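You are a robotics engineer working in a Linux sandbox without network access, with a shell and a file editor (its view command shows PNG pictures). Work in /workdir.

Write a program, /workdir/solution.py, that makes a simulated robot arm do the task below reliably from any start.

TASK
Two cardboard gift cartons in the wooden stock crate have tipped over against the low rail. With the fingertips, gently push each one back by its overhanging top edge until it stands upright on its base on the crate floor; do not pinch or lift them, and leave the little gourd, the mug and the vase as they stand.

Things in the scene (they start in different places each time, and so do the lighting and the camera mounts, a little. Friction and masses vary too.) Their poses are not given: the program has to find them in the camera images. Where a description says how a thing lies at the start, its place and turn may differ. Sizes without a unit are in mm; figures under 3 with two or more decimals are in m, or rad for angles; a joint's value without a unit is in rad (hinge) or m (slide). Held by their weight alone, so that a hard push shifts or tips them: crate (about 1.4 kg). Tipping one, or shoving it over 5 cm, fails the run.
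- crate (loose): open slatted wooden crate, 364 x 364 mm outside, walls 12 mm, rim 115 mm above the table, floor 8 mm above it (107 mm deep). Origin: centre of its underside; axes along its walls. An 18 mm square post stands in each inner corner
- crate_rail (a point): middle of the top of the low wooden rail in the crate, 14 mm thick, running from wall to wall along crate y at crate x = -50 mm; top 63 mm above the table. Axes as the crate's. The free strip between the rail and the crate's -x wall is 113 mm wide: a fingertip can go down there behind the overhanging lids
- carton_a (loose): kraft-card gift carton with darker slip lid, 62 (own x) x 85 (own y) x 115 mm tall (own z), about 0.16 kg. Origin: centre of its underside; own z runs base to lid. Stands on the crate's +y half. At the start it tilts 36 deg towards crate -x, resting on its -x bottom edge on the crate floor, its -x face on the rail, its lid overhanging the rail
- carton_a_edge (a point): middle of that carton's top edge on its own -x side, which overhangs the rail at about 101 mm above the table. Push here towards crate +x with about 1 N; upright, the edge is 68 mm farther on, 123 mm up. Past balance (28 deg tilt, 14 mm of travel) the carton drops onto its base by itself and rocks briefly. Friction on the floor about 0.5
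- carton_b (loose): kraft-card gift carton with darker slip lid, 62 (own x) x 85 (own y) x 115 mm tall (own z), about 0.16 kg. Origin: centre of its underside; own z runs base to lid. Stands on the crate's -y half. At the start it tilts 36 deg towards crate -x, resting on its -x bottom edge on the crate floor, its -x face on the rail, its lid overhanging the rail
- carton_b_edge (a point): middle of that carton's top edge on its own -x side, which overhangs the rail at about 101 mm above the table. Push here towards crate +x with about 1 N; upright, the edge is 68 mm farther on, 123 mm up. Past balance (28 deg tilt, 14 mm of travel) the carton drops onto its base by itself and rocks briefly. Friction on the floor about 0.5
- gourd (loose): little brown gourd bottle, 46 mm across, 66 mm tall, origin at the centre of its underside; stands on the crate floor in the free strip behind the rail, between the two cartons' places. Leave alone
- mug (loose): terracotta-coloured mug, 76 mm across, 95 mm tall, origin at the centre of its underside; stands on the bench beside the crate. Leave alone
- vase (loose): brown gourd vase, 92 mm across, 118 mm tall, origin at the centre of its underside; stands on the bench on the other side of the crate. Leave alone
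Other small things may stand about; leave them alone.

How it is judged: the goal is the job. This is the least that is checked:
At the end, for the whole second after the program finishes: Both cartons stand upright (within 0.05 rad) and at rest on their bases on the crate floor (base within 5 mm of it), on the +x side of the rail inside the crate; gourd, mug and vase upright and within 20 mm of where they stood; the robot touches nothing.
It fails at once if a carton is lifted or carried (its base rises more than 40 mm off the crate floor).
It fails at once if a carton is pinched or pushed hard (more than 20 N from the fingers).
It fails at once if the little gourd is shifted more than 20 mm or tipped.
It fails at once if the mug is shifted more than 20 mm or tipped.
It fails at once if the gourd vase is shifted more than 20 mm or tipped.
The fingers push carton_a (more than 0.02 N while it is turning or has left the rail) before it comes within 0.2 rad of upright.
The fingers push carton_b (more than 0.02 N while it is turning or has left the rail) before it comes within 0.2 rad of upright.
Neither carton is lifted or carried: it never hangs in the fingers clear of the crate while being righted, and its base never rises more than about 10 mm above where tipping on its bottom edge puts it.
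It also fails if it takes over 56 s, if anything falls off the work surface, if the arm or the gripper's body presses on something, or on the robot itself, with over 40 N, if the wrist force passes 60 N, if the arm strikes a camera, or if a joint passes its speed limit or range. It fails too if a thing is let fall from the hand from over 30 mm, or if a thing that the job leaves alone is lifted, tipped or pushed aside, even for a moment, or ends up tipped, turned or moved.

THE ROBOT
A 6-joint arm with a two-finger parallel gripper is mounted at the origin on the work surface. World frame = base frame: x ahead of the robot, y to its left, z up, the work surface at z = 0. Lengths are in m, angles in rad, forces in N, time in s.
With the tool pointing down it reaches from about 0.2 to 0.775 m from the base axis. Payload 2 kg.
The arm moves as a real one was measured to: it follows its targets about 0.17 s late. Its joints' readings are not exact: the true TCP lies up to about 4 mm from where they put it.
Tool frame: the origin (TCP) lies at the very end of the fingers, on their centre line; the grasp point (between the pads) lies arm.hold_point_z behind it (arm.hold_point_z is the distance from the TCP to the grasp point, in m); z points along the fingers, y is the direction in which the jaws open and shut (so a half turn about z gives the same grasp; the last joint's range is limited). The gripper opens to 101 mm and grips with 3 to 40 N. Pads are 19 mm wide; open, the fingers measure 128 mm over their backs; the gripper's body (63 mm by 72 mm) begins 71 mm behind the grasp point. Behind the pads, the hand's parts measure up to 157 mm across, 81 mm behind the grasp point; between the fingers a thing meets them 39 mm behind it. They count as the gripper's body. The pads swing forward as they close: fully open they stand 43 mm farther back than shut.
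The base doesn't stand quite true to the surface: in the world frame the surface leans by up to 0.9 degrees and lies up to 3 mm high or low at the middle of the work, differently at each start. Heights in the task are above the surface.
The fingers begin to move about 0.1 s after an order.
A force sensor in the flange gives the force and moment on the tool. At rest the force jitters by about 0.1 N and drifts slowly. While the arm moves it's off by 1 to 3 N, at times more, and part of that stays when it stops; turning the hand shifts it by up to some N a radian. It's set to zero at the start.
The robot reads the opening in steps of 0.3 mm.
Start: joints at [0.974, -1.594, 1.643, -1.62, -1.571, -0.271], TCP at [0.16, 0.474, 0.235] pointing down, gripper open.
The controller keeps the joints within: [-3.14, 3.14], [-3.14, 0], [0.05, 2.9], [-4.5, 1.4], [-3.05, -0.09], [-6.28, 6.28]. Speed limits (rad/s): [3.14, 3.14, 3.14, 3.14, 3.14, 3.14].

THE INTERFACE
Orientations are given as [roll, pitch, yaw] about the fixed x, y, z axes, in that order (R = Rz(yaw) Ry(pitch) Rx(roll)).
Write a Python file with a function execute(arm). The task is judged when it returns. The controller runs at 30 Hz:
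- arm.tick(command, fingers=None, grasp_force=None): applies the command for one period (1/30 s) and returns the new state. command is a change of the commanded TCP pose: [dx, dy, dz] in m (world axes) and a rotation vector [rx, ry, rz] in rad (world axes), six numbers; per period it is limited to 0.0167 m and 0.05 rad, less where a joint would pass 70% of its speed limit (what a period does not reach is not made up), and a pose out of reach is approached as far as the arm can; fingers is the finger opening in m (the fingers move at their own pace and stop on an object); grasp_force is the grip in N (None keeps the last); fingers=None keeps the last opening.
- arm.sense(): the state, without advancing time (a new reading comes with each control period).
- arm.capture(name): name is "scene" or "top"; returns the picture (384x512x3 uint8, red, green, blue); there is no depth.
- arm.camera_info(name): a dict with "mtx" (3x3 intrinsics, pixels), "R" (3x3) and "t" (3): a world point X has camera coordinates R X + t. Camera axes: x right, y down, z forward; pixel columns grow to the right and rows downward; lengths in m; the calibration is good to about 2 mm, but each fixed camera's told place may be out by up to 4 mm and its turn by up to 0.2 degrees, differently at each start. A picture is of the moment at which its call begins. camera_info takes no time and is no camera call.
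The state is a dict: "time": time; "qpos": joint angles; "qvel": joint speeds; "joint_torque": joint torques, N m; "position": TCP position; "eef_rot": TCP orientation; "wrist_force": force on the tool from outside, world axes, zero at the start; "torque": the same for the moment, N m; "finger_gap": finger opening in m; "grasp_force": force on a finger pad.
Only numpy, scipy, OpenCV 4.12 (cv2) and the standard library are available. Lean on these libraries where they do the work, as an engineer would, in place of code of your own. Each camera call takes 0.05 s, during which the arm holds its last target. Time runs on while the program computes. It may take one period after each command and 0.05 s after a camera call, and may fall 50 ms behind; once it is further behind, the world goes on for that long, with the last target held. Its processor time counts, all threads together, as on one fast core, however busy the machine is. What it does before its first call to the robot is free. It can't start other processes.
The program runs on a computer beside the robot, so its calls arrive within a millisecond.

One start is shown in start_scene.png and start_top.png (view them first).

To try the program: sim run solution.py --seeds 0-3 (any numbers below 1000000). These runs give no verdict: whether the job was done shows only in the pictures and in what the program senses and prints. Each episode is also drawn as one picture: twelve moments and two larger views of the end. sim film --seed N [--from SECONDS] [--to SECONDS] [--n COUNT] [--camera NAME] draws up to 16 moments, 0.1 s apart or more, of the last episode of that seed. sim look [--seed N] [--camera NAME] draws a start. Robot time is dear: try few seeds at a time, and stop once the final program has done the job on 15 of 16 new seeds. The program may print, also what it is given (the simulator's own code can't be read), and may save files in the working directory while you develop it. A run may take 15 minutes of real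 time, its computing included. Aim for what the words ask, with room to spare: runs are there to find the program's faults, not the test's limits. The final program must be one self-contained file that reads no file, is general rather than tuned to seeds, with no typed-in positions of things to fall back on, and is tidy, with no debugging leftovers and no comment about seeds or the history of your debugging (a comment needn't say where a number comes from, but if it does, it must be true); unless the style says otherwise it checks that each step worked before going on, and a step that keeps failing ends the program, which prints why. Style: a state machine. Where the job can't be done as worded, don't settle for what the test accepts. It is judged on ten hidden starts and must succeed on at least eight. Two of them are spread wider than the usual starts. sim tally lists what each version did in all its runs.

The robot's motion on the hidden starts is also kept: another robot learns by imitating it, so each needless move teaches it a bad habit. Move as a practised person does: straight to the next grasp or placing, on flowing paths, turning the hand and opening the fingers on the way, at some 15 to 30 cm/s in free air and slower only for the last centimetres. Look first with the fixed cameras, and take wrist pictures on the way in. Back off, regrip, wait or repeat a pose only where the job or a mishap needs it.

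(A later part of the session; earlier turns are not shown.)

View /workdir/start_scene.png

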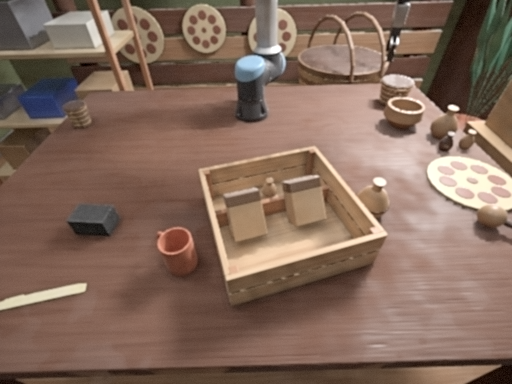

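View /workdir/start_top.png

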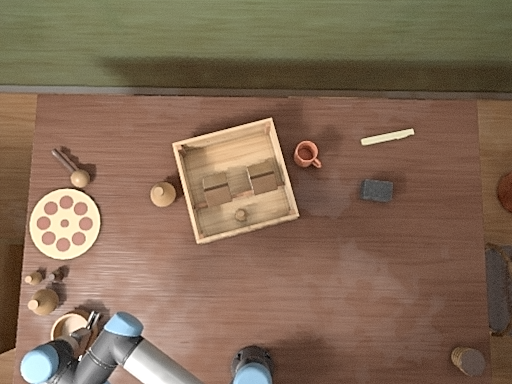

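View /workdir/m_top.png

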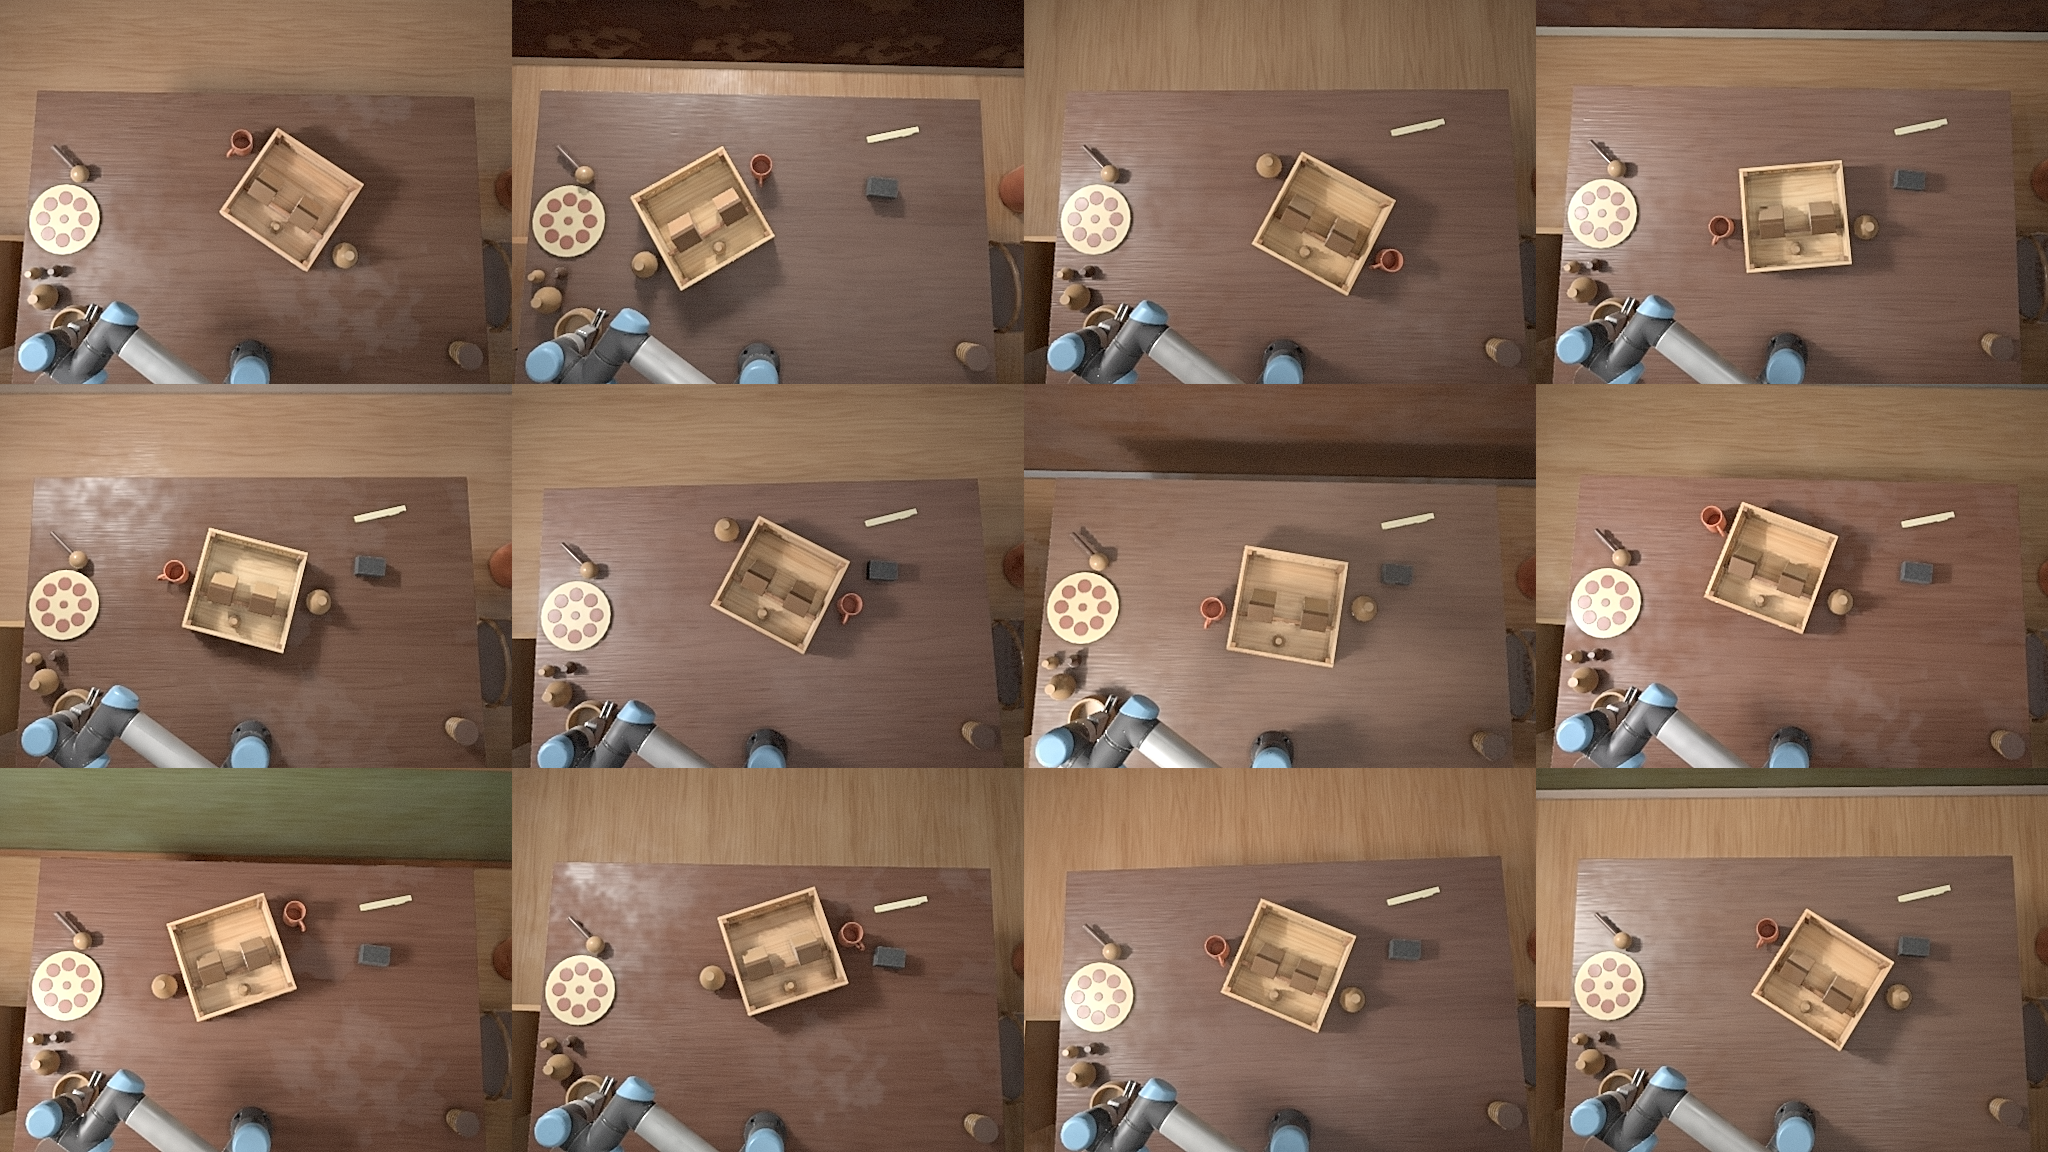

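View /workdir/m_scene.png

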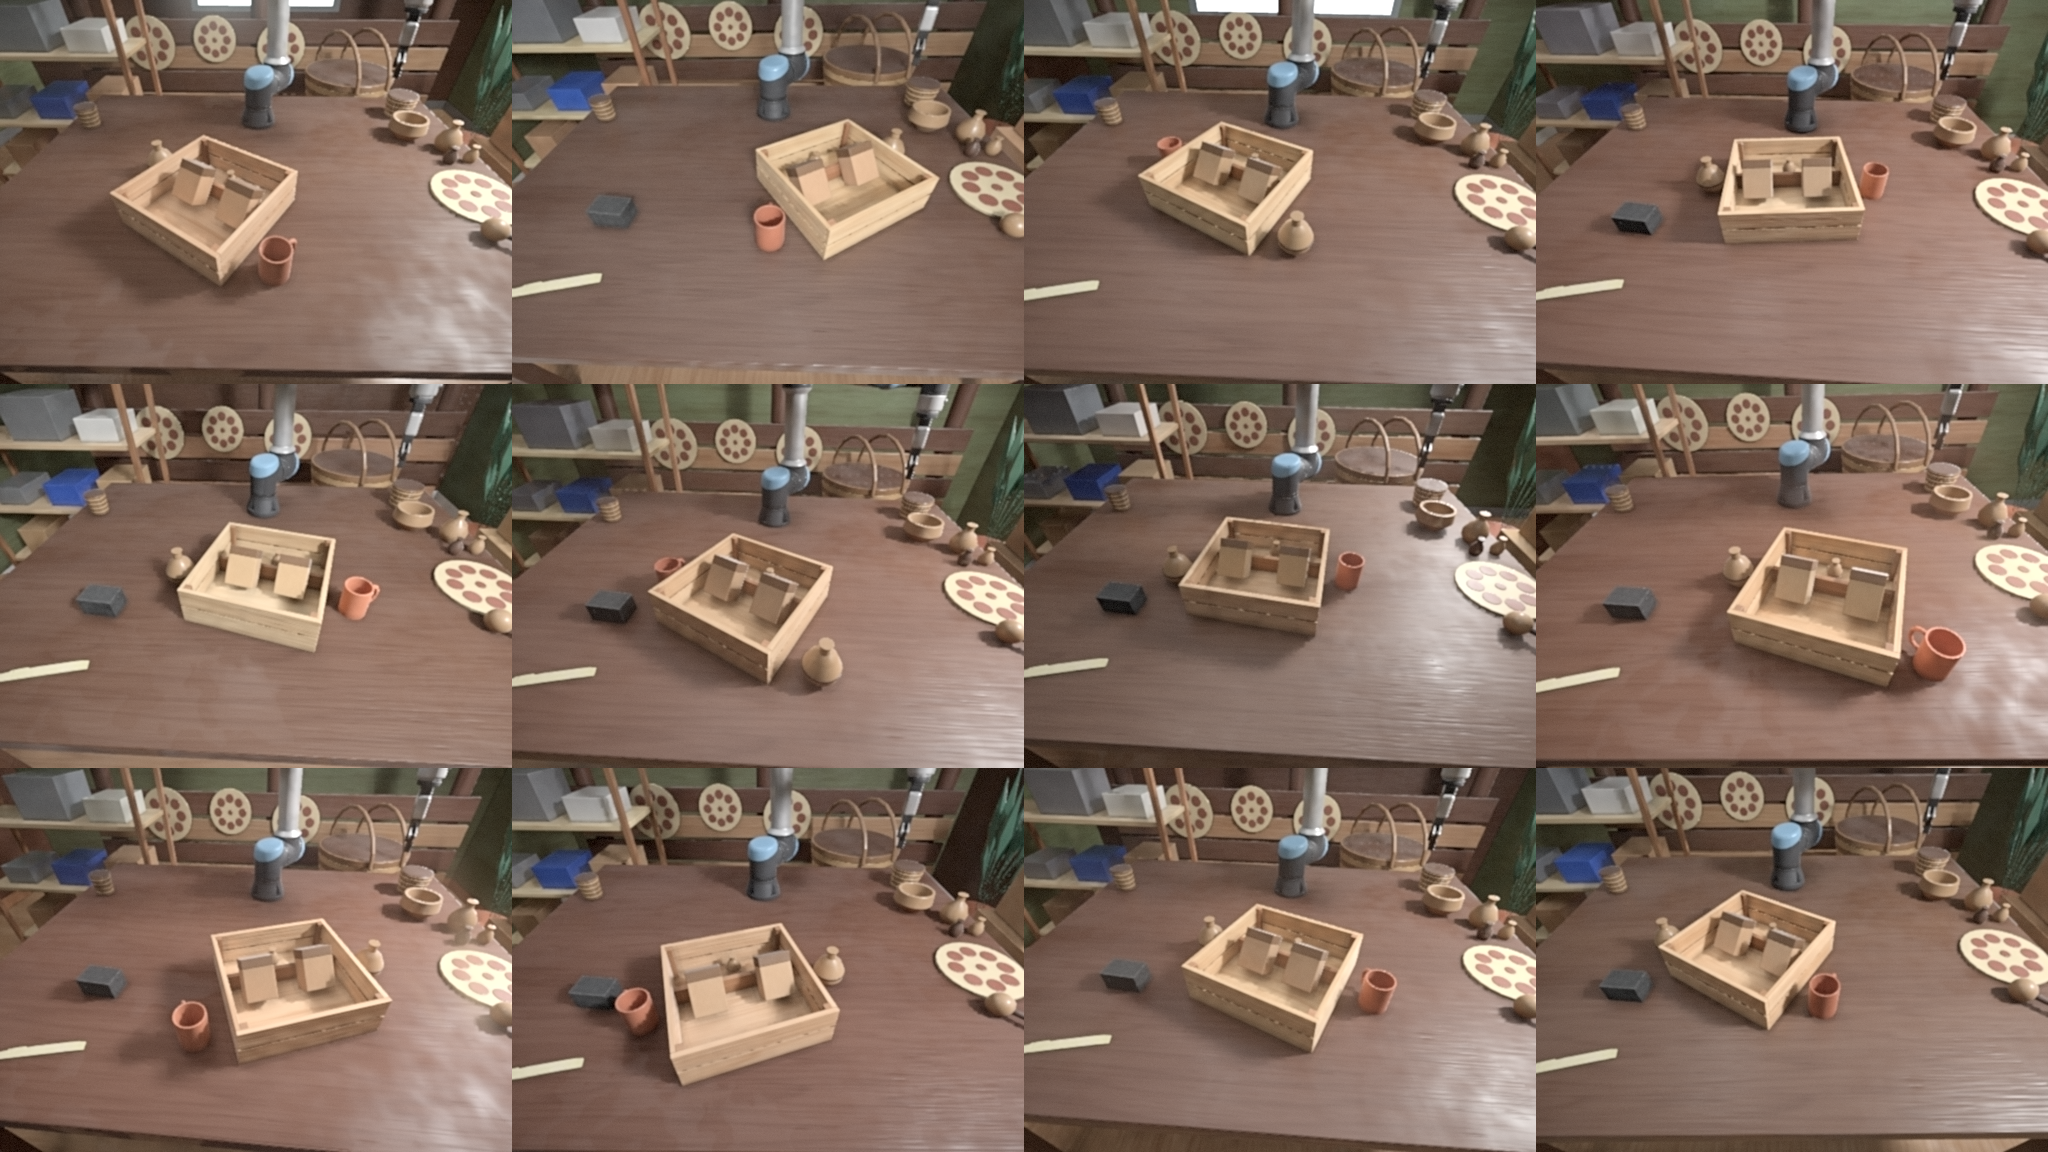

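```bash
cd /workdir; cat > zoom.py <<'E'
import pickle,glob,cv2,numpy as np
D=[pickle.load(open(f,'rb')) for f in sorted(glob.glob('data/*.pkl'))]
rows=[]
for i,ct,cs in[(1,(190,218),(335,180)),(3,(260,215),(255,185)),(6,(263,220),(232,185))]:
    r=[]
    for n,c in(('top',ct),('scene',cs)):
        r.append(cv2.resize(D[i][n][c[1]-65:c[1]+65,c[0]-80:c[0]+80,::-1],None,fx=5,fy=5,interpolation=cv2.INTER_CUBIC))
    rows.append(np.hstack(r))
cv2.imwrite('z.png',np.vstack(rows))
E
python3 zoom.py
```

View /workdir/z.png

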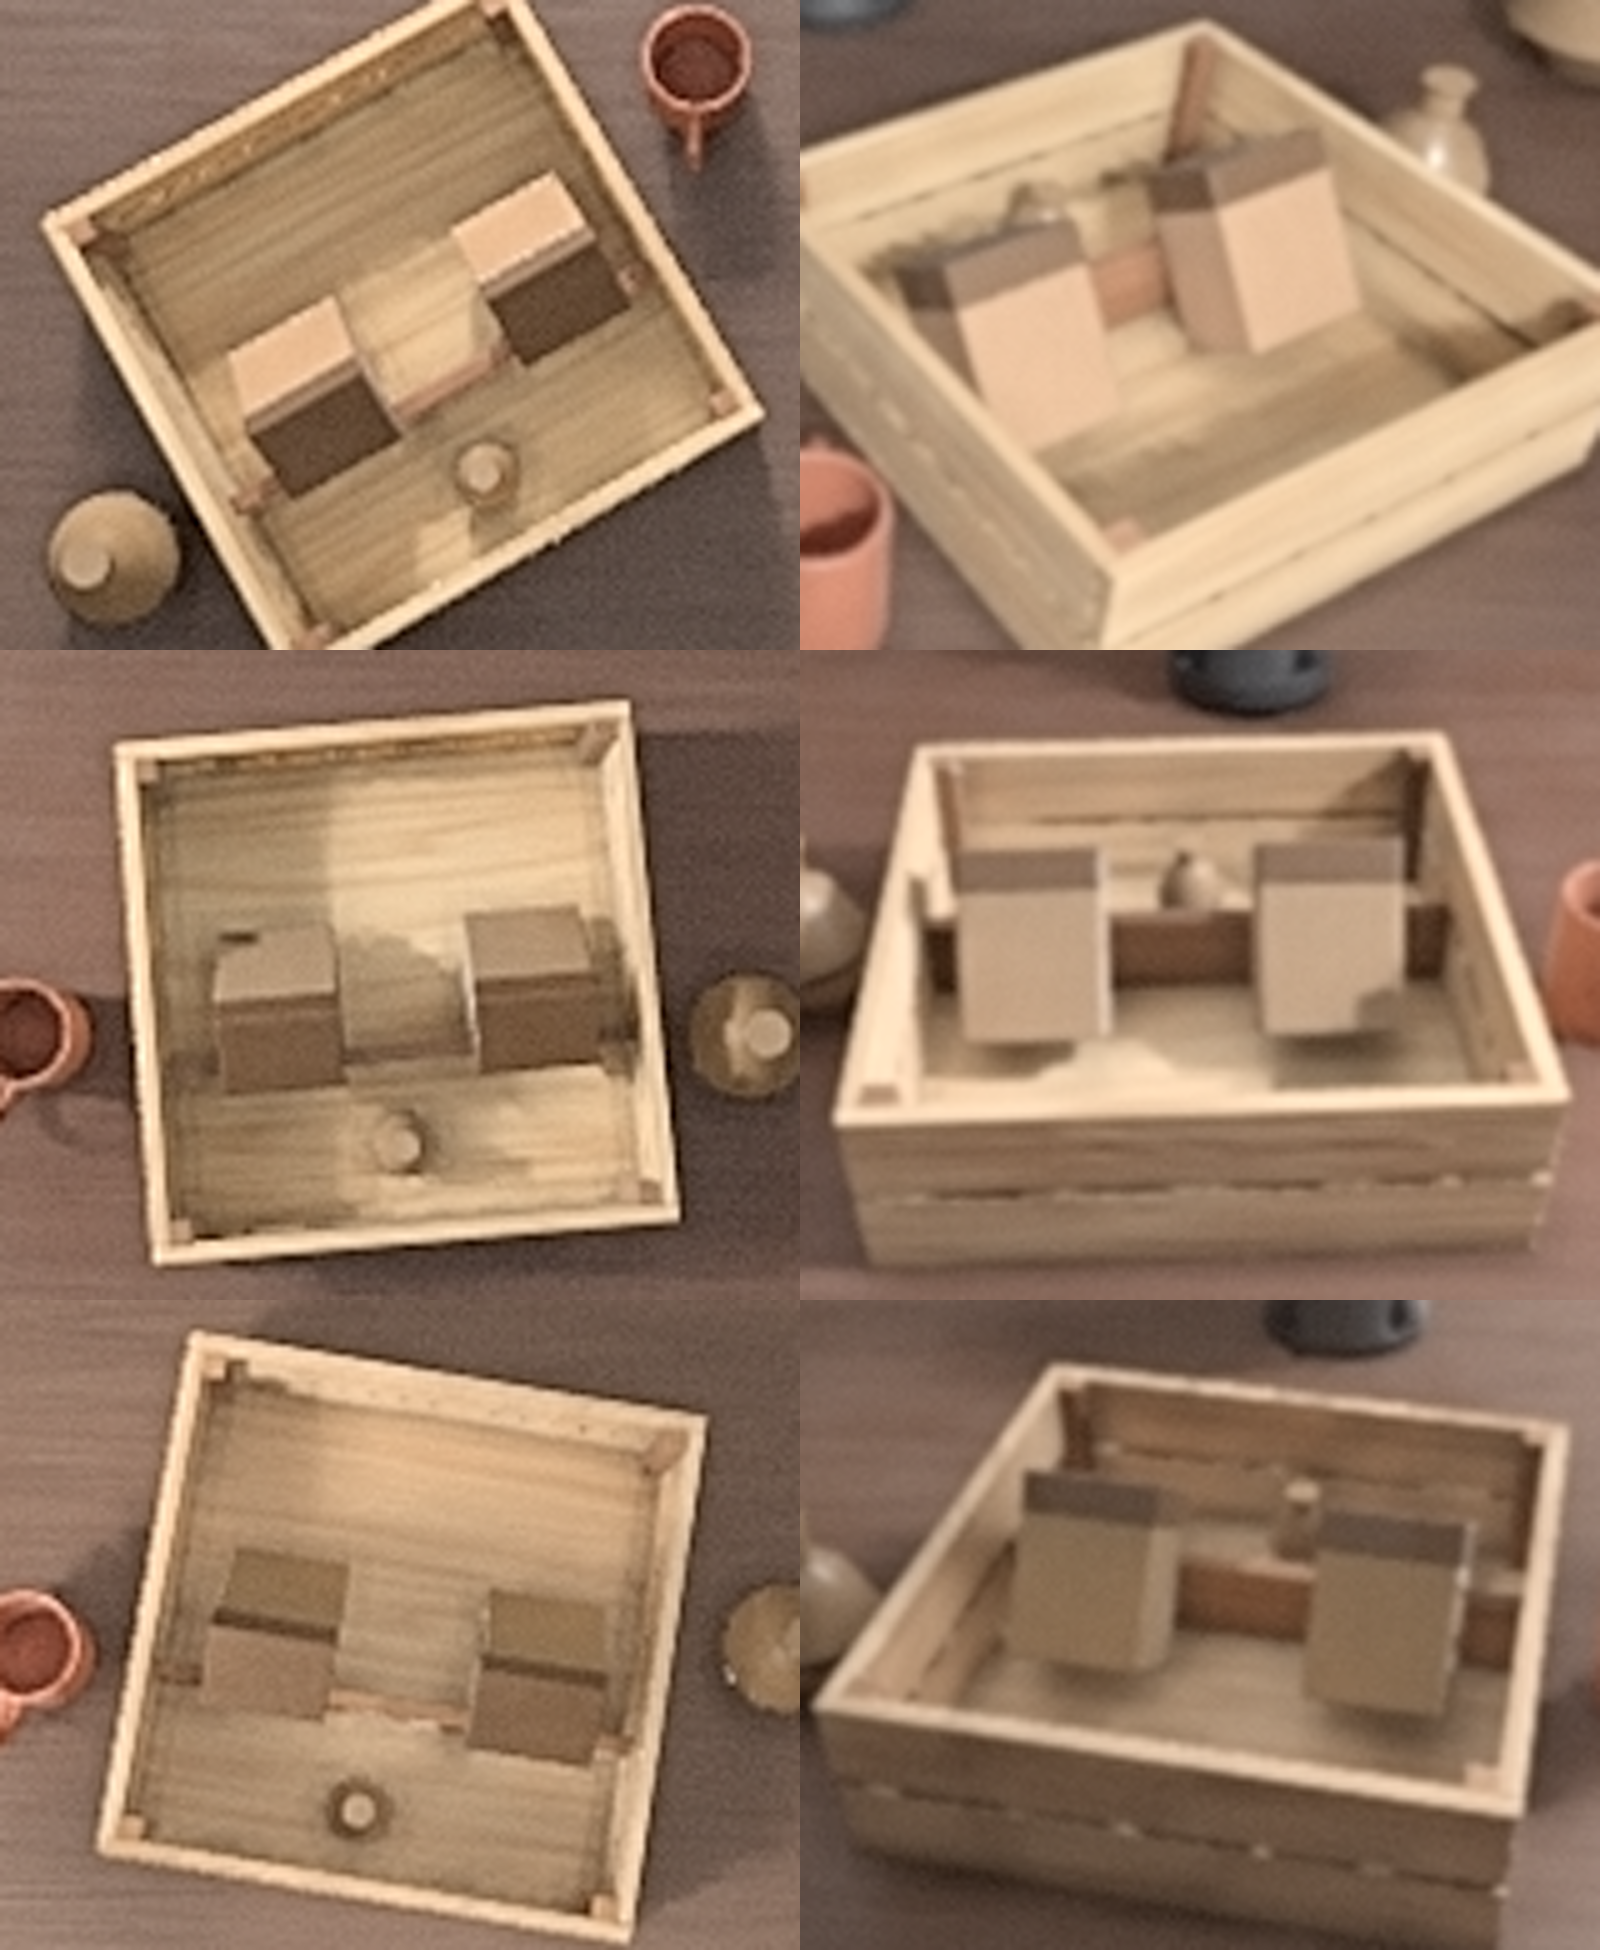

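```bash
cd /workdir; cat > solution.py <<'E'
"""Stand two leaning cartons upright in their crate with the shut fingertips.

The crate and the cartons are found by fitting their edges to the two fixed
cameras' pictures. The fingertips go down behind each overhanging lid and push
its edge, along the arc on which it turns, until the carton is past balance and
settles on its base. Each result is checked in a new picture.
"""
from collections import deque, namedtuple
from itertools import product

import cv2
import numpy as np
from scipy.interpolate import BSpline
from scipy.optimize import minimize
from scipy.spatial.transform import Rotation

cv2.setNumThreads(1)

# Geometry in the crate's frame (m, rad).
CRATE_OUTER, CRATE_INNER = 0.182, 0.170    # half widths
RIM_Z, FLOOR_Z = 0.115, 0.008
RAIL_FACE_X, RAIL_TOP_Z = -0.043, 0.063
DEPTH, WIDTH, HEIGHT = 0.062, 0.085, 0.115
LID_HEIGHT = 0.022
START_TILT = np.radians(36)

Crate = namedtuple("Crate", "x y yaw")
# A carton's pose in the crate: the middle of its -x bottom edge, its turn
# about the vertical and its tilt towards the rail.
Carton = namedtuple("Carton", "x y yaw tilt")


class Failure(Exception):
    """The job cannot go on."""


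# ---------------------------------------------------------------- geometry

def turned(points, yaw):
    """Points (..., 3) turned about the vertical."""
    c, s = np.cos(yaw), np.sin(yaw)
    return np.asarray(points) @ np.array([[c, s, 0], [-s, c, 0], [0, 0, 1]])


def to_world(crate, points):
    return turned(points, crate.yaw) + [crate.x, crate.y, 0]


def to_crate(crate, points):
    return turned(np.asarray(points) - [crate.x, crate.y, 0], -crate.yaw)


def leaning(y, tilt=START_TILT, yaw=0.0):
    """The pose of a carton that rests on the rail at the given tilt."""
    return Carton(RAIL_FACE_X + (RAIL_TOP_Z - FLOOR_Z) * np.tan(tilt), y, yaw, tilt)


def carton_frame(carton):
    """Rotation and origin of a carton's bottom edge frame in the crate."""
    rotation = Rotation.from_euler("yz", [-carton.tilt, carton.yaw]).as_matrix()
    return rotation, np.array([carton.x, carton.y, FLOOR_Z])


def top_edge(carton):
    rotation, origin = carton_frame(carton)
    return origin + HEIGHT * rotation[:, 2]


def ring(low, high, z):
    """The four sides of a level rectangle, with their outward normals."""
    corners = np.array([[low[0], low[1], z], [high[0], low[1], z],
                        [high[0], high[1], z], [low[0], high[1], z]])
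    normals = np.array([[0, -1, 0], [1, 0, 0], [0, 1, 0], [-1, 0, 0]], float)
    return zip(corners, np.roll(corners, -1, axis=0), normals)


class Wireframe:
    """Short pieces of a body's edges, each with the two faces that meet there."""

    def __init__(self, edges, piece):
        ends, faces = [], []
        for a, b, *normals in edges:
            count = max(1, round(np.linalg.norm(b - a) / piece))
            cuts = np.linspace(a, b, count + 1)
            ends += zip(cuts[:-1], cuts[1:])
            faces += [normals] * count
        self.ends, self.faces = np.array(ends), np.array(faces)

    def facing(self, eye):
        """The pieces on faces turned towards a point in the body's frame."""
        sight = eye - self.ends.mean(axis=1)
        sight /= np.linalg.norm(sight, axis=1, keepdims=True)
        return self.ends[np.einsum("nfk,nk->nf", self.faces, sight).max(axis=1) > 0.05]


def crate_wireframe():
    up = np.array([0, 0, 1.0])
    edges = [(a, b, up, up) for half in (CRATE_OUTER, CRATE_INNER)
             for a, b, _ in ring((-half, -half), (half, half), RIM_Z)]
    return Wireframe(edges, 0.06)


def carton_wireframe():
    up = np.array([0, 0, 1.0])
    low, high = (0, -WIDTH / 2), (DEPTH, WIDTH / 2)
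    base = list(ring(low, high, 0))
    edges = [(a, b, n, -up) for a, b, n in base]
    edges += [(a, b, n, up) for a, b, n in ring(low, high, HEIGHT)]
    edges += [(a, b, n, n) for a, b, n in ring(low, high, HEIGHT - LID_HEIGHT)]
    edges += [(a, a + HEIGHT * up, n, base[i - 1][2]) for i, (a, _, n) in enumerate(base)]
    return Wireframe(edges, 0.035)


CRATE_EDGES, CARTON_EDGES = crate_wireframe(), carton_wireframe()


# -------------------------------------------------------------- perception

class View:
    """One calibrated picture."""

    ALONG = np.linspace(0.1, 0.9, 6)[:, None]
    HALF_CONTRAST = 0.15    # step in log colour that counts as half an edge

    def __init__(self, arm, name):
        picture = arm.capture(name).astype(np.float32)
        info = arm.camera_info(name)
        self.colour = np.log(cv2.GaussianBlur(picture, (0, 0), 0.7) + 10)
        self.matrix = info["mtx"] @ np.column_stack([info["R"], info["t"]])
        self.eye = -info["R"].T @ info["t"]

    def project(self, points):
        image = points @ self.matrix[:, :3].T + self.matrix[:, 3]
        return image[..., :2] / image[..., 2:]

    def sample(self, pixels):
        grid = pixels.reshape(-1, pixels.shape[-2], 2).astype(np.float32)
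        values = cv2.remap(self.colour, grid, None, cv2.INTER_LINEAR,
                           borderMode=cv2.BORDER_REPLICATE)
        return values.reshape(*pixels.shape[:-1], 3)

    def edge_score(self, ends):
        """How well pieces (..., n, 2, 3) lie on colour steps, from 0 to 1."""
        pixels = self.project(ends)
        start, span = pixels[..., :1, :], np.diff(pixels, axis=-2)
        length = np.linalg.norm(span, axis=-1, keepdims=True) + 1e-9
        across = span[..., ::-1] * [1, -1] / length
        points = start + self.ALONG * span
        step = self.sample(points + across) - self.sample(points - across)
        contrast = np.linalg.norm(step.mean(axis=-2), axis=-1)
        strength = contrast / (contrast + self.HALF_CONTRAST)
        return np.average(strength, axis=-1, weights=length[..., 0, 0])


def climb(score, start, steps):
    """The nearby maximum of score, and its value."""
    start, steps, n = np.asarray(start, float), np.asarray(steps), len(start)
    result = minimize(lambda u: -score(start + u * steps), np.zeros(n), method="Nelder-Mead",
                      options=dict(initial_simplex=np.vstack([np.zeros(n), np.eye(n)]),
                                   xatol=0.1, fatol=1e-3, maxfev=80))
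    return start + result.x * steps, -result.fun


def search_rim(top):
    """The crate, up to a quarter turn: a bright square frame on a darker bench."""
    cell = 0.004
    xs, ys = np.arange(0.0, 1.1, cell), np.arange(-0.7, 0.7, cell)
    plane = np.stack(np.meshgrid(xs, ys, [RIM_Z], indexing="ij"), axis=-1)[:, :, 0]
    brightness = np.ascontiguousarray(top.sample(top.project(plane))[..., 1])
    reach = int(1.5 * CRATE_OUTER / cell) + 3
    u, v = np.mgrid[-reach:reach + 1, -reach:reach + 1] * cell
    wall = CRATE_OUTER - CRATE_INNER
    found = []
    for yaw in np.radians(np.arange(-45, 45, 3)):
        c, s = np.cos(yaw), np.sin(yaw)
        out = np.maximum(abs(c * u + s * v), abs(c * v - s * u)) - (CRATE_OUTER - wall / 2)
        rim, outside, inside = (np.exp(-((out - at) / (wall / 2)) ** 2)
                                for at in (0, 1.2 * wall, -1.2 * wall))
        template = rim / rim.sum() - 0.7 * outside / outside.sum() - 0.3 * inside / inside.sum()
        match = cv2.matchTemplate(brightness, template.astype(np.float32), cv2.TM_CCORR)
        _, value, _, (j, i) = cv2.minMaxLoc(match)
        found.append((value, Crate(xs[i + reach], ys[j + reach], yaw)))
    return max(found)[1]


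def fit_rim(view, guess):
    """The crate as this camera sees it, and how well its rim fits."""
    offsets = np.array(list(product(np.arange(-0.012, 0.013, 0.003), repeat=2)))
    shifts = np.pad(offsets, ((0, 0), (0, 1)))[:, None, None]
    dx, dy = offsets[view.edge_score(to_world(guess, CRATE_EDGES.ends) + shifts).argmax()]
    pose, score = climb(lambda p: view.edge_score(to_world(Crate(*p), CRATE_EDGES.ends)),
                        [guess.x + dx, guess.y + dy, guess.yaw], [0.002, 0.002, 0.015])
    return Crate(*pose), score


def carton_score(sights, carton, shifts=((0, 0, 0),)):
    """Edge score of a carton, for each shift, in (view, crate as seen there) pairs."""
    rotation, origin = carton_frame(carton)
    shifts = np.asarray(shifts)[:, None, None]
    scores = []
    for view, crate in sights:
        eye = to_crate(crate, view.eye)
        ends = CARTON_EDGES.facing((eye - origin) @ rotation) @ rotation.T + origin
        middle = ends.mean(axis=1)
        at_rim = middle + (eye - middle) * (RIM_Z - middle[:, 2:]) / (eye[2] - middle[:, 2:])
        ends = ends[(middle[:, 2] > RIM_Z) | (abs(at_rim[:, :2]).max(axis=1) < CRATE_INNER)]
        scores.append(view.edge_score(to_world(crate, ends + shifts)))
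    return np.mean(scores, axis=0)


def search_carton(sights, guess, dxs, dys):
    """The best of a grid of shifted poses, and its score."""
    shifts = np.array(list(product(dxs, dys, [0.0])))
    scores = carton_score(sights, guess, shifts)
    dx, dy, _ = shifts[scores.argmax()]
    return guess._replace(x=guess.x + dx, y=guess.y + dy), scores.max()


def search_leaning(sights, side):
    """The carton that leans on the rail in the crate's +y or -y half."""
    middle, play = CRATE_INNER / 2, (CRATE_INNER - WIDTH) / 2
    return search_carton(sights, leaning(side * middle), [0.0], np.arange(-play, play, 0.002))


def fit_leaning(sights, guess):
    pose, score = climb(lambda p: carton_score(sights, leaning(*p))[0],
                        [guess.y, guess.tilt, guess.yaw], [0.002, 0.02, 0.03])
    return leaning(*pose), score
E
cat > ev.py <<'E'
import pickle,glob,cv2,numpy as np,time,sys
from solution import *
class A:
    def __init__(s,d): s.d=d
    def capture(s,n): return s.d[n]
    def camera_info(s,n): return s.d[n+'_info']
def draw(img,v,ends_list,c):
    k=4; cx,cy=v.project(to_world(c,[0,0,.08])).astype(int); x0=max(cx-90,0);y0=max(cy-70,0)
    im=cv2.resize(np.ascontiguousarray(img[y0:y0+140,x0:x0+180,::-1]),None,fx=k,fy=k,interpolation=cv2.INTER_CUBIC)
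    for e in ends_list:
        for a,b in (v.project(to_world(c,e))-[x0,y0]+.5)*k-.5:
            cv2.line(im,tuple((a*16).astype(int)),tuple(((a*.3+b*.7)*16).astype(int)),(0,255,0),1,cv2.LINE_AA,4)
    return im
def cends(v,c,ca):
    R,o=carton_frame(ca); return CARTON_EDGES.facing((to_crate(c,v.eye)-o)@R)@R.T+o
if __name__=='__main__':
  tiles=[]
  for i,f in enumerate(sorted(glob.glob('data/*.pkl'))):
    d=pickle.load(open(f,'rb')); a=A(d); t=time.process_time()
    top,sc=View(a,'top'),View(a,'scene')
    g=search_rim(top); t1=time.process_time()-t
    ct,st=fit_rim(top,g); cs,ss=fit_rim(sc,ct)
    res=[]
    for q in range(4):
        S=[(top,ct._replace(yaw=ct.yaw+q*np.pi/2)),(sc,cs._replace(yaw=cs.yaw+q*np.pi/2))]
        r=[search_leaning(S,s) for s in(1,-1)]; res.append((r[0][1]+r[1][1],S,r))
    _,S,r=max(res,key=lambda x:x[0]); F=[fit_leaning(S,x[0]) for x in r]
    print(i,np.round(ct,3),'d',np.round((np.array(cs)-ct)*1000,1),'%.2f %.2f'%(st,ss),np.round([x[0]/2 for x in res],2),*['| y%.0f yaw%.1f t%.1f s%.2f'%(c.y*1e3,np.degrees(c.yaw),np.degrees(c.tilt),s) for c,s in F],'%.2f %.2f'%(t1,time.process_time()-t))
    tiles.append(np.hstack([draw(d[n],v,[CRATE_EDGES.ends]+[cends(v,c,x[0]) for x in F],c) for n,(v,c) in zip(('top','scene'),S)]))
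  cv2.imwrite('z.png',np.vstack([tiles[int(k)] for k in sys.argv[1:]]))
E
python3 ev.py 1 5 6
```

View /workdir/z.png

```text
0 [ 0.577 -0.134 -0.58 ] d [ -7.5 -11.1   5.5] 0.78 0.64 [0.57 0.34 0.28 0.31] | y103 yaw-1.3 t33.4 s0.57 | y-66 yaw-0.8 t33.7 s0.61 0.05 0.10
1 [0.514 0.208 0.537] d [ -1.9 -12.4   2.1] 0.84 0.66 [0.58 0.28 0.31 0.29] | y85 yaw0.4 t35.8 s0.57 | y-97 yaw-1.1 t35.5 s0.61 0.05 0.09
2 [ 0.486 -0.136 -0.49 ] d [-3.1 -2.3 17.4] 0.79 0.68 [0.64 0.32 0.34 0.32] | y95 yaw-0.0 t38.4 s0.62 | y-76 yaw-1.2 t37.4 s0.68 0.05 0.10
3 [ 0.493 -0.026  0.098] d [ 4.   0.9 12.3] 0.82 0.72 [0.6  0.35 0.39 0.32] | y85 yaw3.7 t36.4 s0.60 | y-97 yaw-0.6 t39.6 s0.64 0.04 0.09
4 [ 0.545  0.018 -0.264] d [ 1.9 -1.6 16.5] 0.82 0.64 [0.61 0.32 0.37 0.34] | y84 yaw-1.7 t37.7 s0.67 | y-72 yaw0.5 t38.2 s0.58 0.04 0.09
5 [ 0.589 -0.062 -0.508] d [ -9.2 -13.7   2. ] 0.81 0.67 [0.58 0.34 0.28 0.33] | y76 yaw0.3 t37.7 s0.57 | y-86 yaw0.3 t37.2 s0.60 0.04 0.09
6 [ 0.513 -0.047 -0.15 ] d [-1.6 -2.4  6.7] 0.78 0.77 [0.61 0.3  0.35 0.32] | y90 yaw2.0 t35.4 s0.61 | y-98 yaw-0.5 t35.6 s0.63 0.05 0.09
7 [ 0.634  0.081 -0.328] d [-2.8  2.9  4.6] 0.81 0.68 [0.63 0.34 0.33 0.34] | y98 yaw0.5 t36.9 s0.64 | y-86 yaw-0.8 t36.8 s0.67 0.04 0.09
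8 [0.609 0.083 0.346] d [ 8.6  2.1 -0.1] 0.80 0.73 [0.58 0.32 0.33 0.31] | y83 yaw2.0 t32.1 s0.63 | y-86 yaw1.2 t37.9 s0.61 0.04 0.09
9 [ 0.65  -0.045  0.331] d [-2.7 -1.4  2.4] 0.83 0.66 [0.58 0.31 0.3  0.32] | y99 yaw1.7 t36.6 s0.65 | y-87 yaw1.0 t36.7 s0.53 0.04 0.09
10 [ 0.585 -0.011 -0.42 ] d [ 6.7 -4.7 -2.5] 0.81 0.61 [0.62 0.32 0.28 0.33] | y74 yaw-0.2 t35.7 s0.61 | y-74 yaw0.3 t35.7 s0.63 0.04 0.08
11 [ 0.51  -0.099 -0.566] d [ 5.6 -9.5  6. ] 0.83 0.68 [0.64 0.32 0.35 0.34] | y101 yaw0.4 t34.0 s0.63 | y-76 yaw-0.7 t35.2 s0.66 0.04 0.09
```

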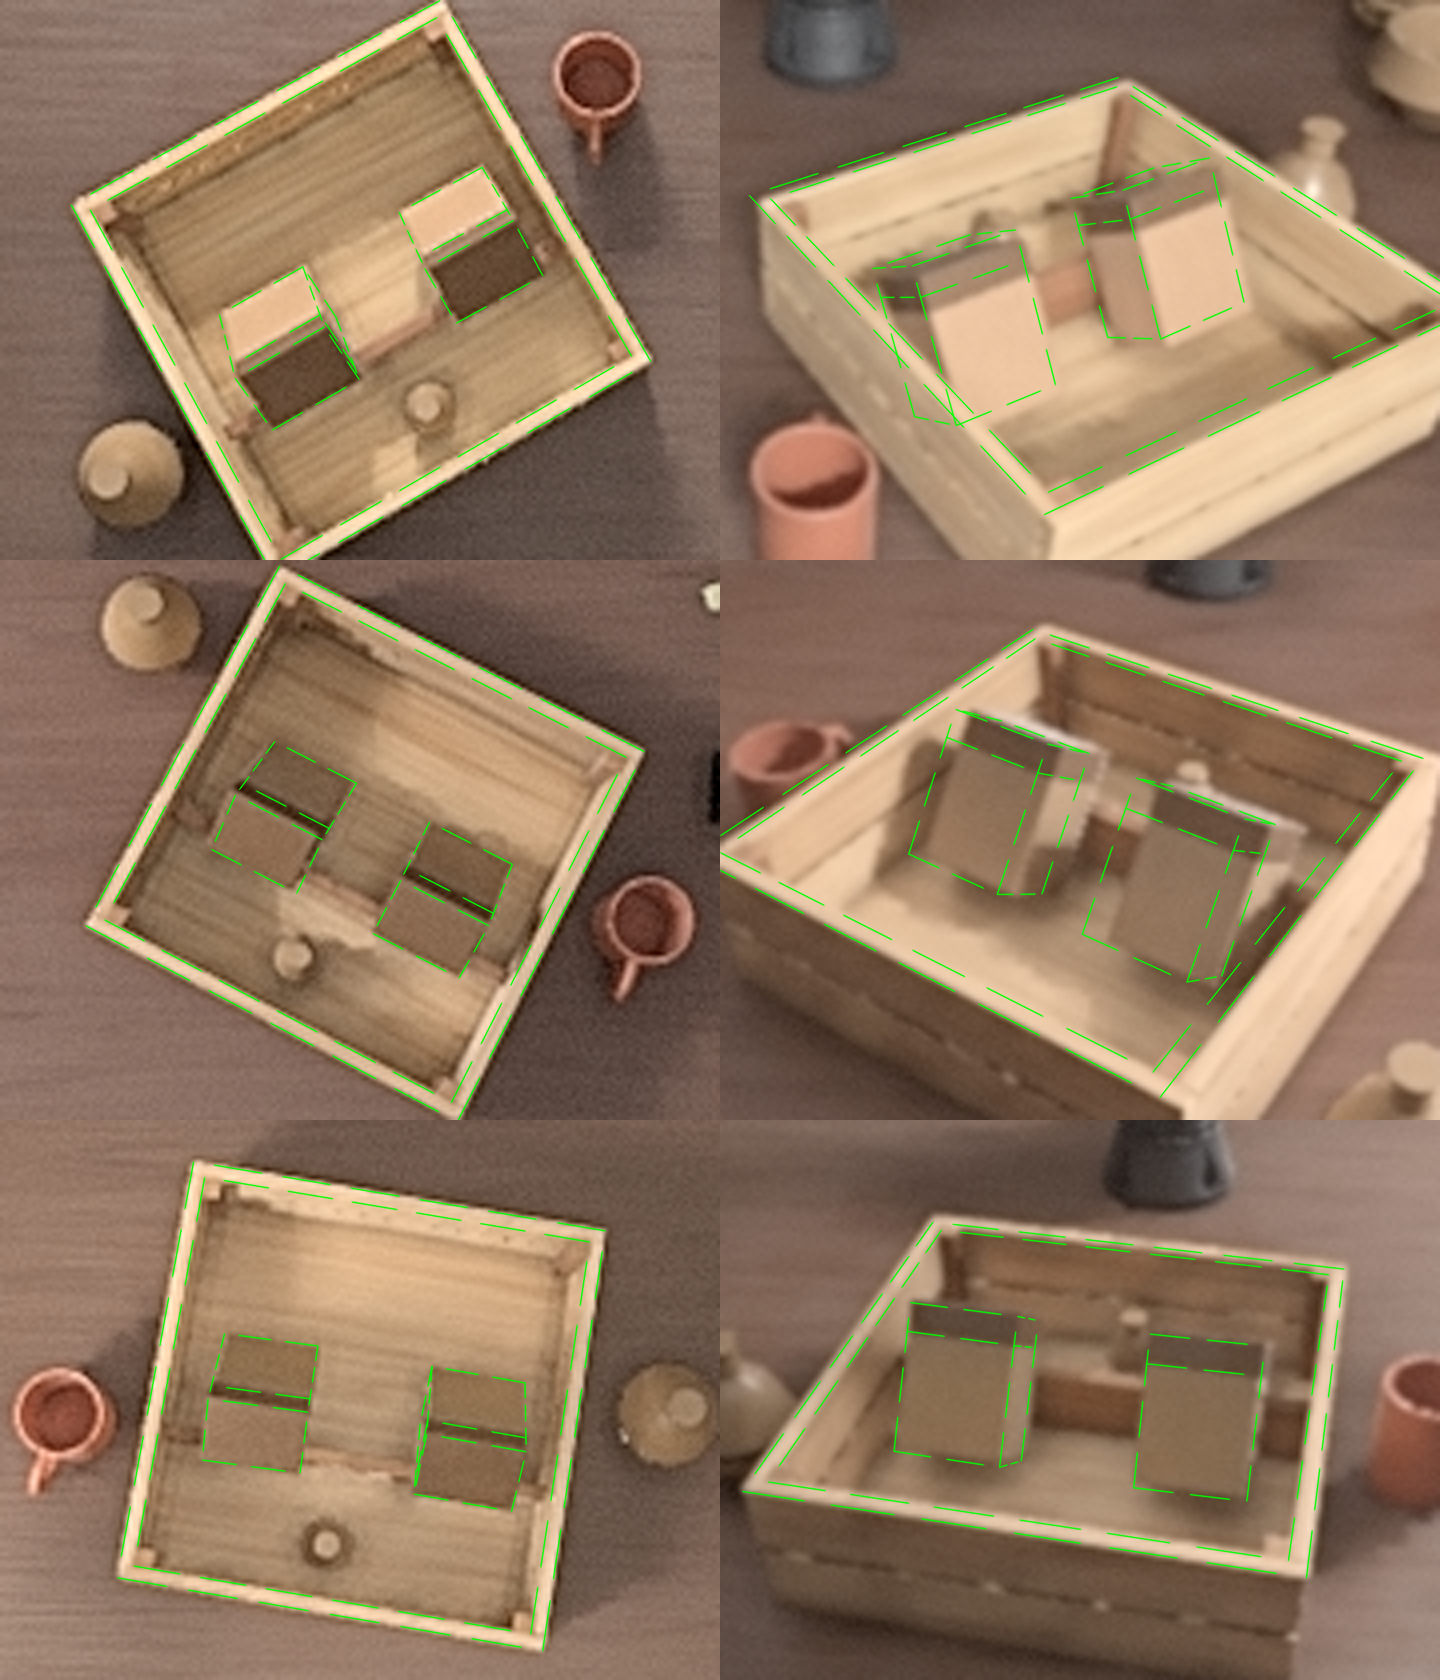

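```bash
cd /workdir; python3 - <<'E'
s=open('solution.py').read()
s=s.replace('''    up = np.array([0, 0, 1.0])
    edges = [(a, b, up, up) for half in (CRATE_OUTER, CRATE_INNER)
             for a, b, _ in ring((-half, -half), (half, half), RIM_Z)]
''','''    """The rim's two borders, each running with the rim on its left."""
    up = np.array([0, 0, 1.0])
    edges = [(a, b, up, up) for a, b, _ in ring([-CRATE_OUTER] * 2, [CRATE_OUTER] * 2, RIM_Z)]
    edges += [(b, a, up, up) for a, b, _ in ring([-CRATE_INNER] * 2, [CRATE_INNER] * 2, RIM_Z)]
''')
s=s.replace('''    def edge_score(self, ends):
        """How well pieces (..., n, 2, 3) lie on colour steps, from 0 to 1."""''','''    def edge_score(self, ends, bright_left=False):
        """How well pieces (..., n, 2, 3) lie on colour steps; 1 at best."""''')
s=s.replace('''        step = self.sample(points + across) - self.sample(points - across)
        contrast = np.linalg.norm(step.mean(axis=-2), axis=-1)
        strength = contrast / (contrast + self.HALF_CONTRAST)
''','''        step = (self.sample(points + across) - self.sample(points - across)).mean(axis=-2)
        contrast = step.sum(axis=-1) / 3 ** 0.5 if bright_left else np.linalg.norm(step, axis=-1)
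        strength = contrast / (abs(contrast) + self.HALF_CONTRAST)
''')
a=s.index('    offsets = np.array(list(product(np.arange(-0.012'); b=s.index('    return Crate(*pose), score')
s=s[:a]+'''    def fit(pose, shifts=0.0):
        return view.edge_score(to_world(Crate(*pose), CRATE_EDGES.ends) + shifts, bright_left=True)

    offsets = np.arange(-0.015, 0.016, 0.003)
    shifts = np.array(list(product(offsets, offsets, [0.0])))
    dx, dy, _ = shifts[fit(guess, shifts[:, None, None]).argmax()]
    pose, score = climb(fit, [guess.x + dx, guess.y + dy, guess.yaw], [0.002, 0.002, 0.015])
'''+s[b:]
open('solution.py','w').write(s)
E
python3 ev.py 1 5 0
```

View /workdir/z.png

```text
0 [ 0.578 -0.132 -0.581] d [-2.9 -3.9  7.2] 0.76 0.64 [0.6  0.33 0.29 0.32] | y96 yaw2.2 t34.3 s0.59 | y-77 yaw1.4 t35.5 s0.62 0.05 0.10
1 [0.514 0.208 0.537] d [ 9.6 -5.1 -0.4] 0.84 0.56 [0.65 0.27 0.27 0.28] | y82 yaw-1.6 t39.0 s0.64 | y-100 yaw-0.3 t35.6 s0.68 0.04 0.09
2 [ 0.487 -0.133 -0.49 ] d [-1.9  0.   3.3] 0.74 0.55 [0.64 0.31 0.33 0.34] | y91 yaw-0.5 t32.0 s0.65 | y-83 yaw0.5 t35.4 s0.68 0.04 0.09
3 [ 0.493 -0.024  0.1  ] d [ 5.1  2.5 -2. ] 0.80 0.49 [0.61 0.36 0.4  0.31] | y81 yaw2.8 t35.9 s0.62 | y-101 yaw0.1 t39.3 s0.64 0.04 0.09
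4 [ 0.546  0.021 -0.257] d [ 1.2 -3.5  8.5] 0.81 0.63 [0.61 0.32 0.36 0.34] | y83 yaw-1.5 t36.8 s0.68 | y-74 yaw0.5 t38.6 s0.57 0.04 0.09
5 [ 0.591 -0.06  -0.502] d [-9.4 -3.3 -5. ] 0.79 0.53 [0.64 0.34 0.29 0.35] | y82 yaw0.3 t34.8 s0.63 | y-88 yaw0.3 t34.9 s0.67 0.04 0.09
6 [ 0.513 -0.047 -0.15 ] d [-7.  -1.5  6.4] 0.78 0.71 [0.6  0.3  0.35 0.33] | y89 yaw2.2 t33.5 s0.61 | y-99 yaw-1.2 t33.5 s0.63 0.04 0.09
7 [ 0.634  0.081 -0.328] d [-2.9  2.9  2.9] 0.81 0.68 [0.63 0.34 0.33 0.34] | y99 yaw-1.4 t36.7 s0.64 | y-86 yaw-0.1 t36.6 s0.67 0.04 0.09
8 [0.609 0.084 0.346] d [ 9.2  0.8 -0.3] 0.77 0.73 [0.58 0.33 0.33 0.31] | y83 yaw1.2 t32.0 s0.64 | y-84 yaw-0.7 t37.8 s0.62 0.04 0.09
9 [ 0.65  -0.045  0.331] d [-2.7 -1.1 -1.3] 0.83 0.65 [0.58 0.31 0.3  0.32] | y99 yaw2.0 t36.6 s0.65 | y-87 yaw0.9 t36.7 s0.53 0.04 0.09
10 [ 0.585 -0.011 -0.42 ] d [ 3.4 -0.6  1.3] 0.81 0.56 [0.62 0.31 0.29 0.33] | y73 yaw-1.5 t35.0 s0.63 | y-73 yaw0.3 t34.4 s0.63 0.04 0.09
11 [ 0.509 -0.098 -0.565] d [10.4 -1.9  0.2] 0.82 0.63 [0.65 0.32 0.32 0.35] | y99 yaw-1.4 t35.0 s0.63 | y-85 yaw-1.7 t33.7 s0.69 0.04 0.09
```

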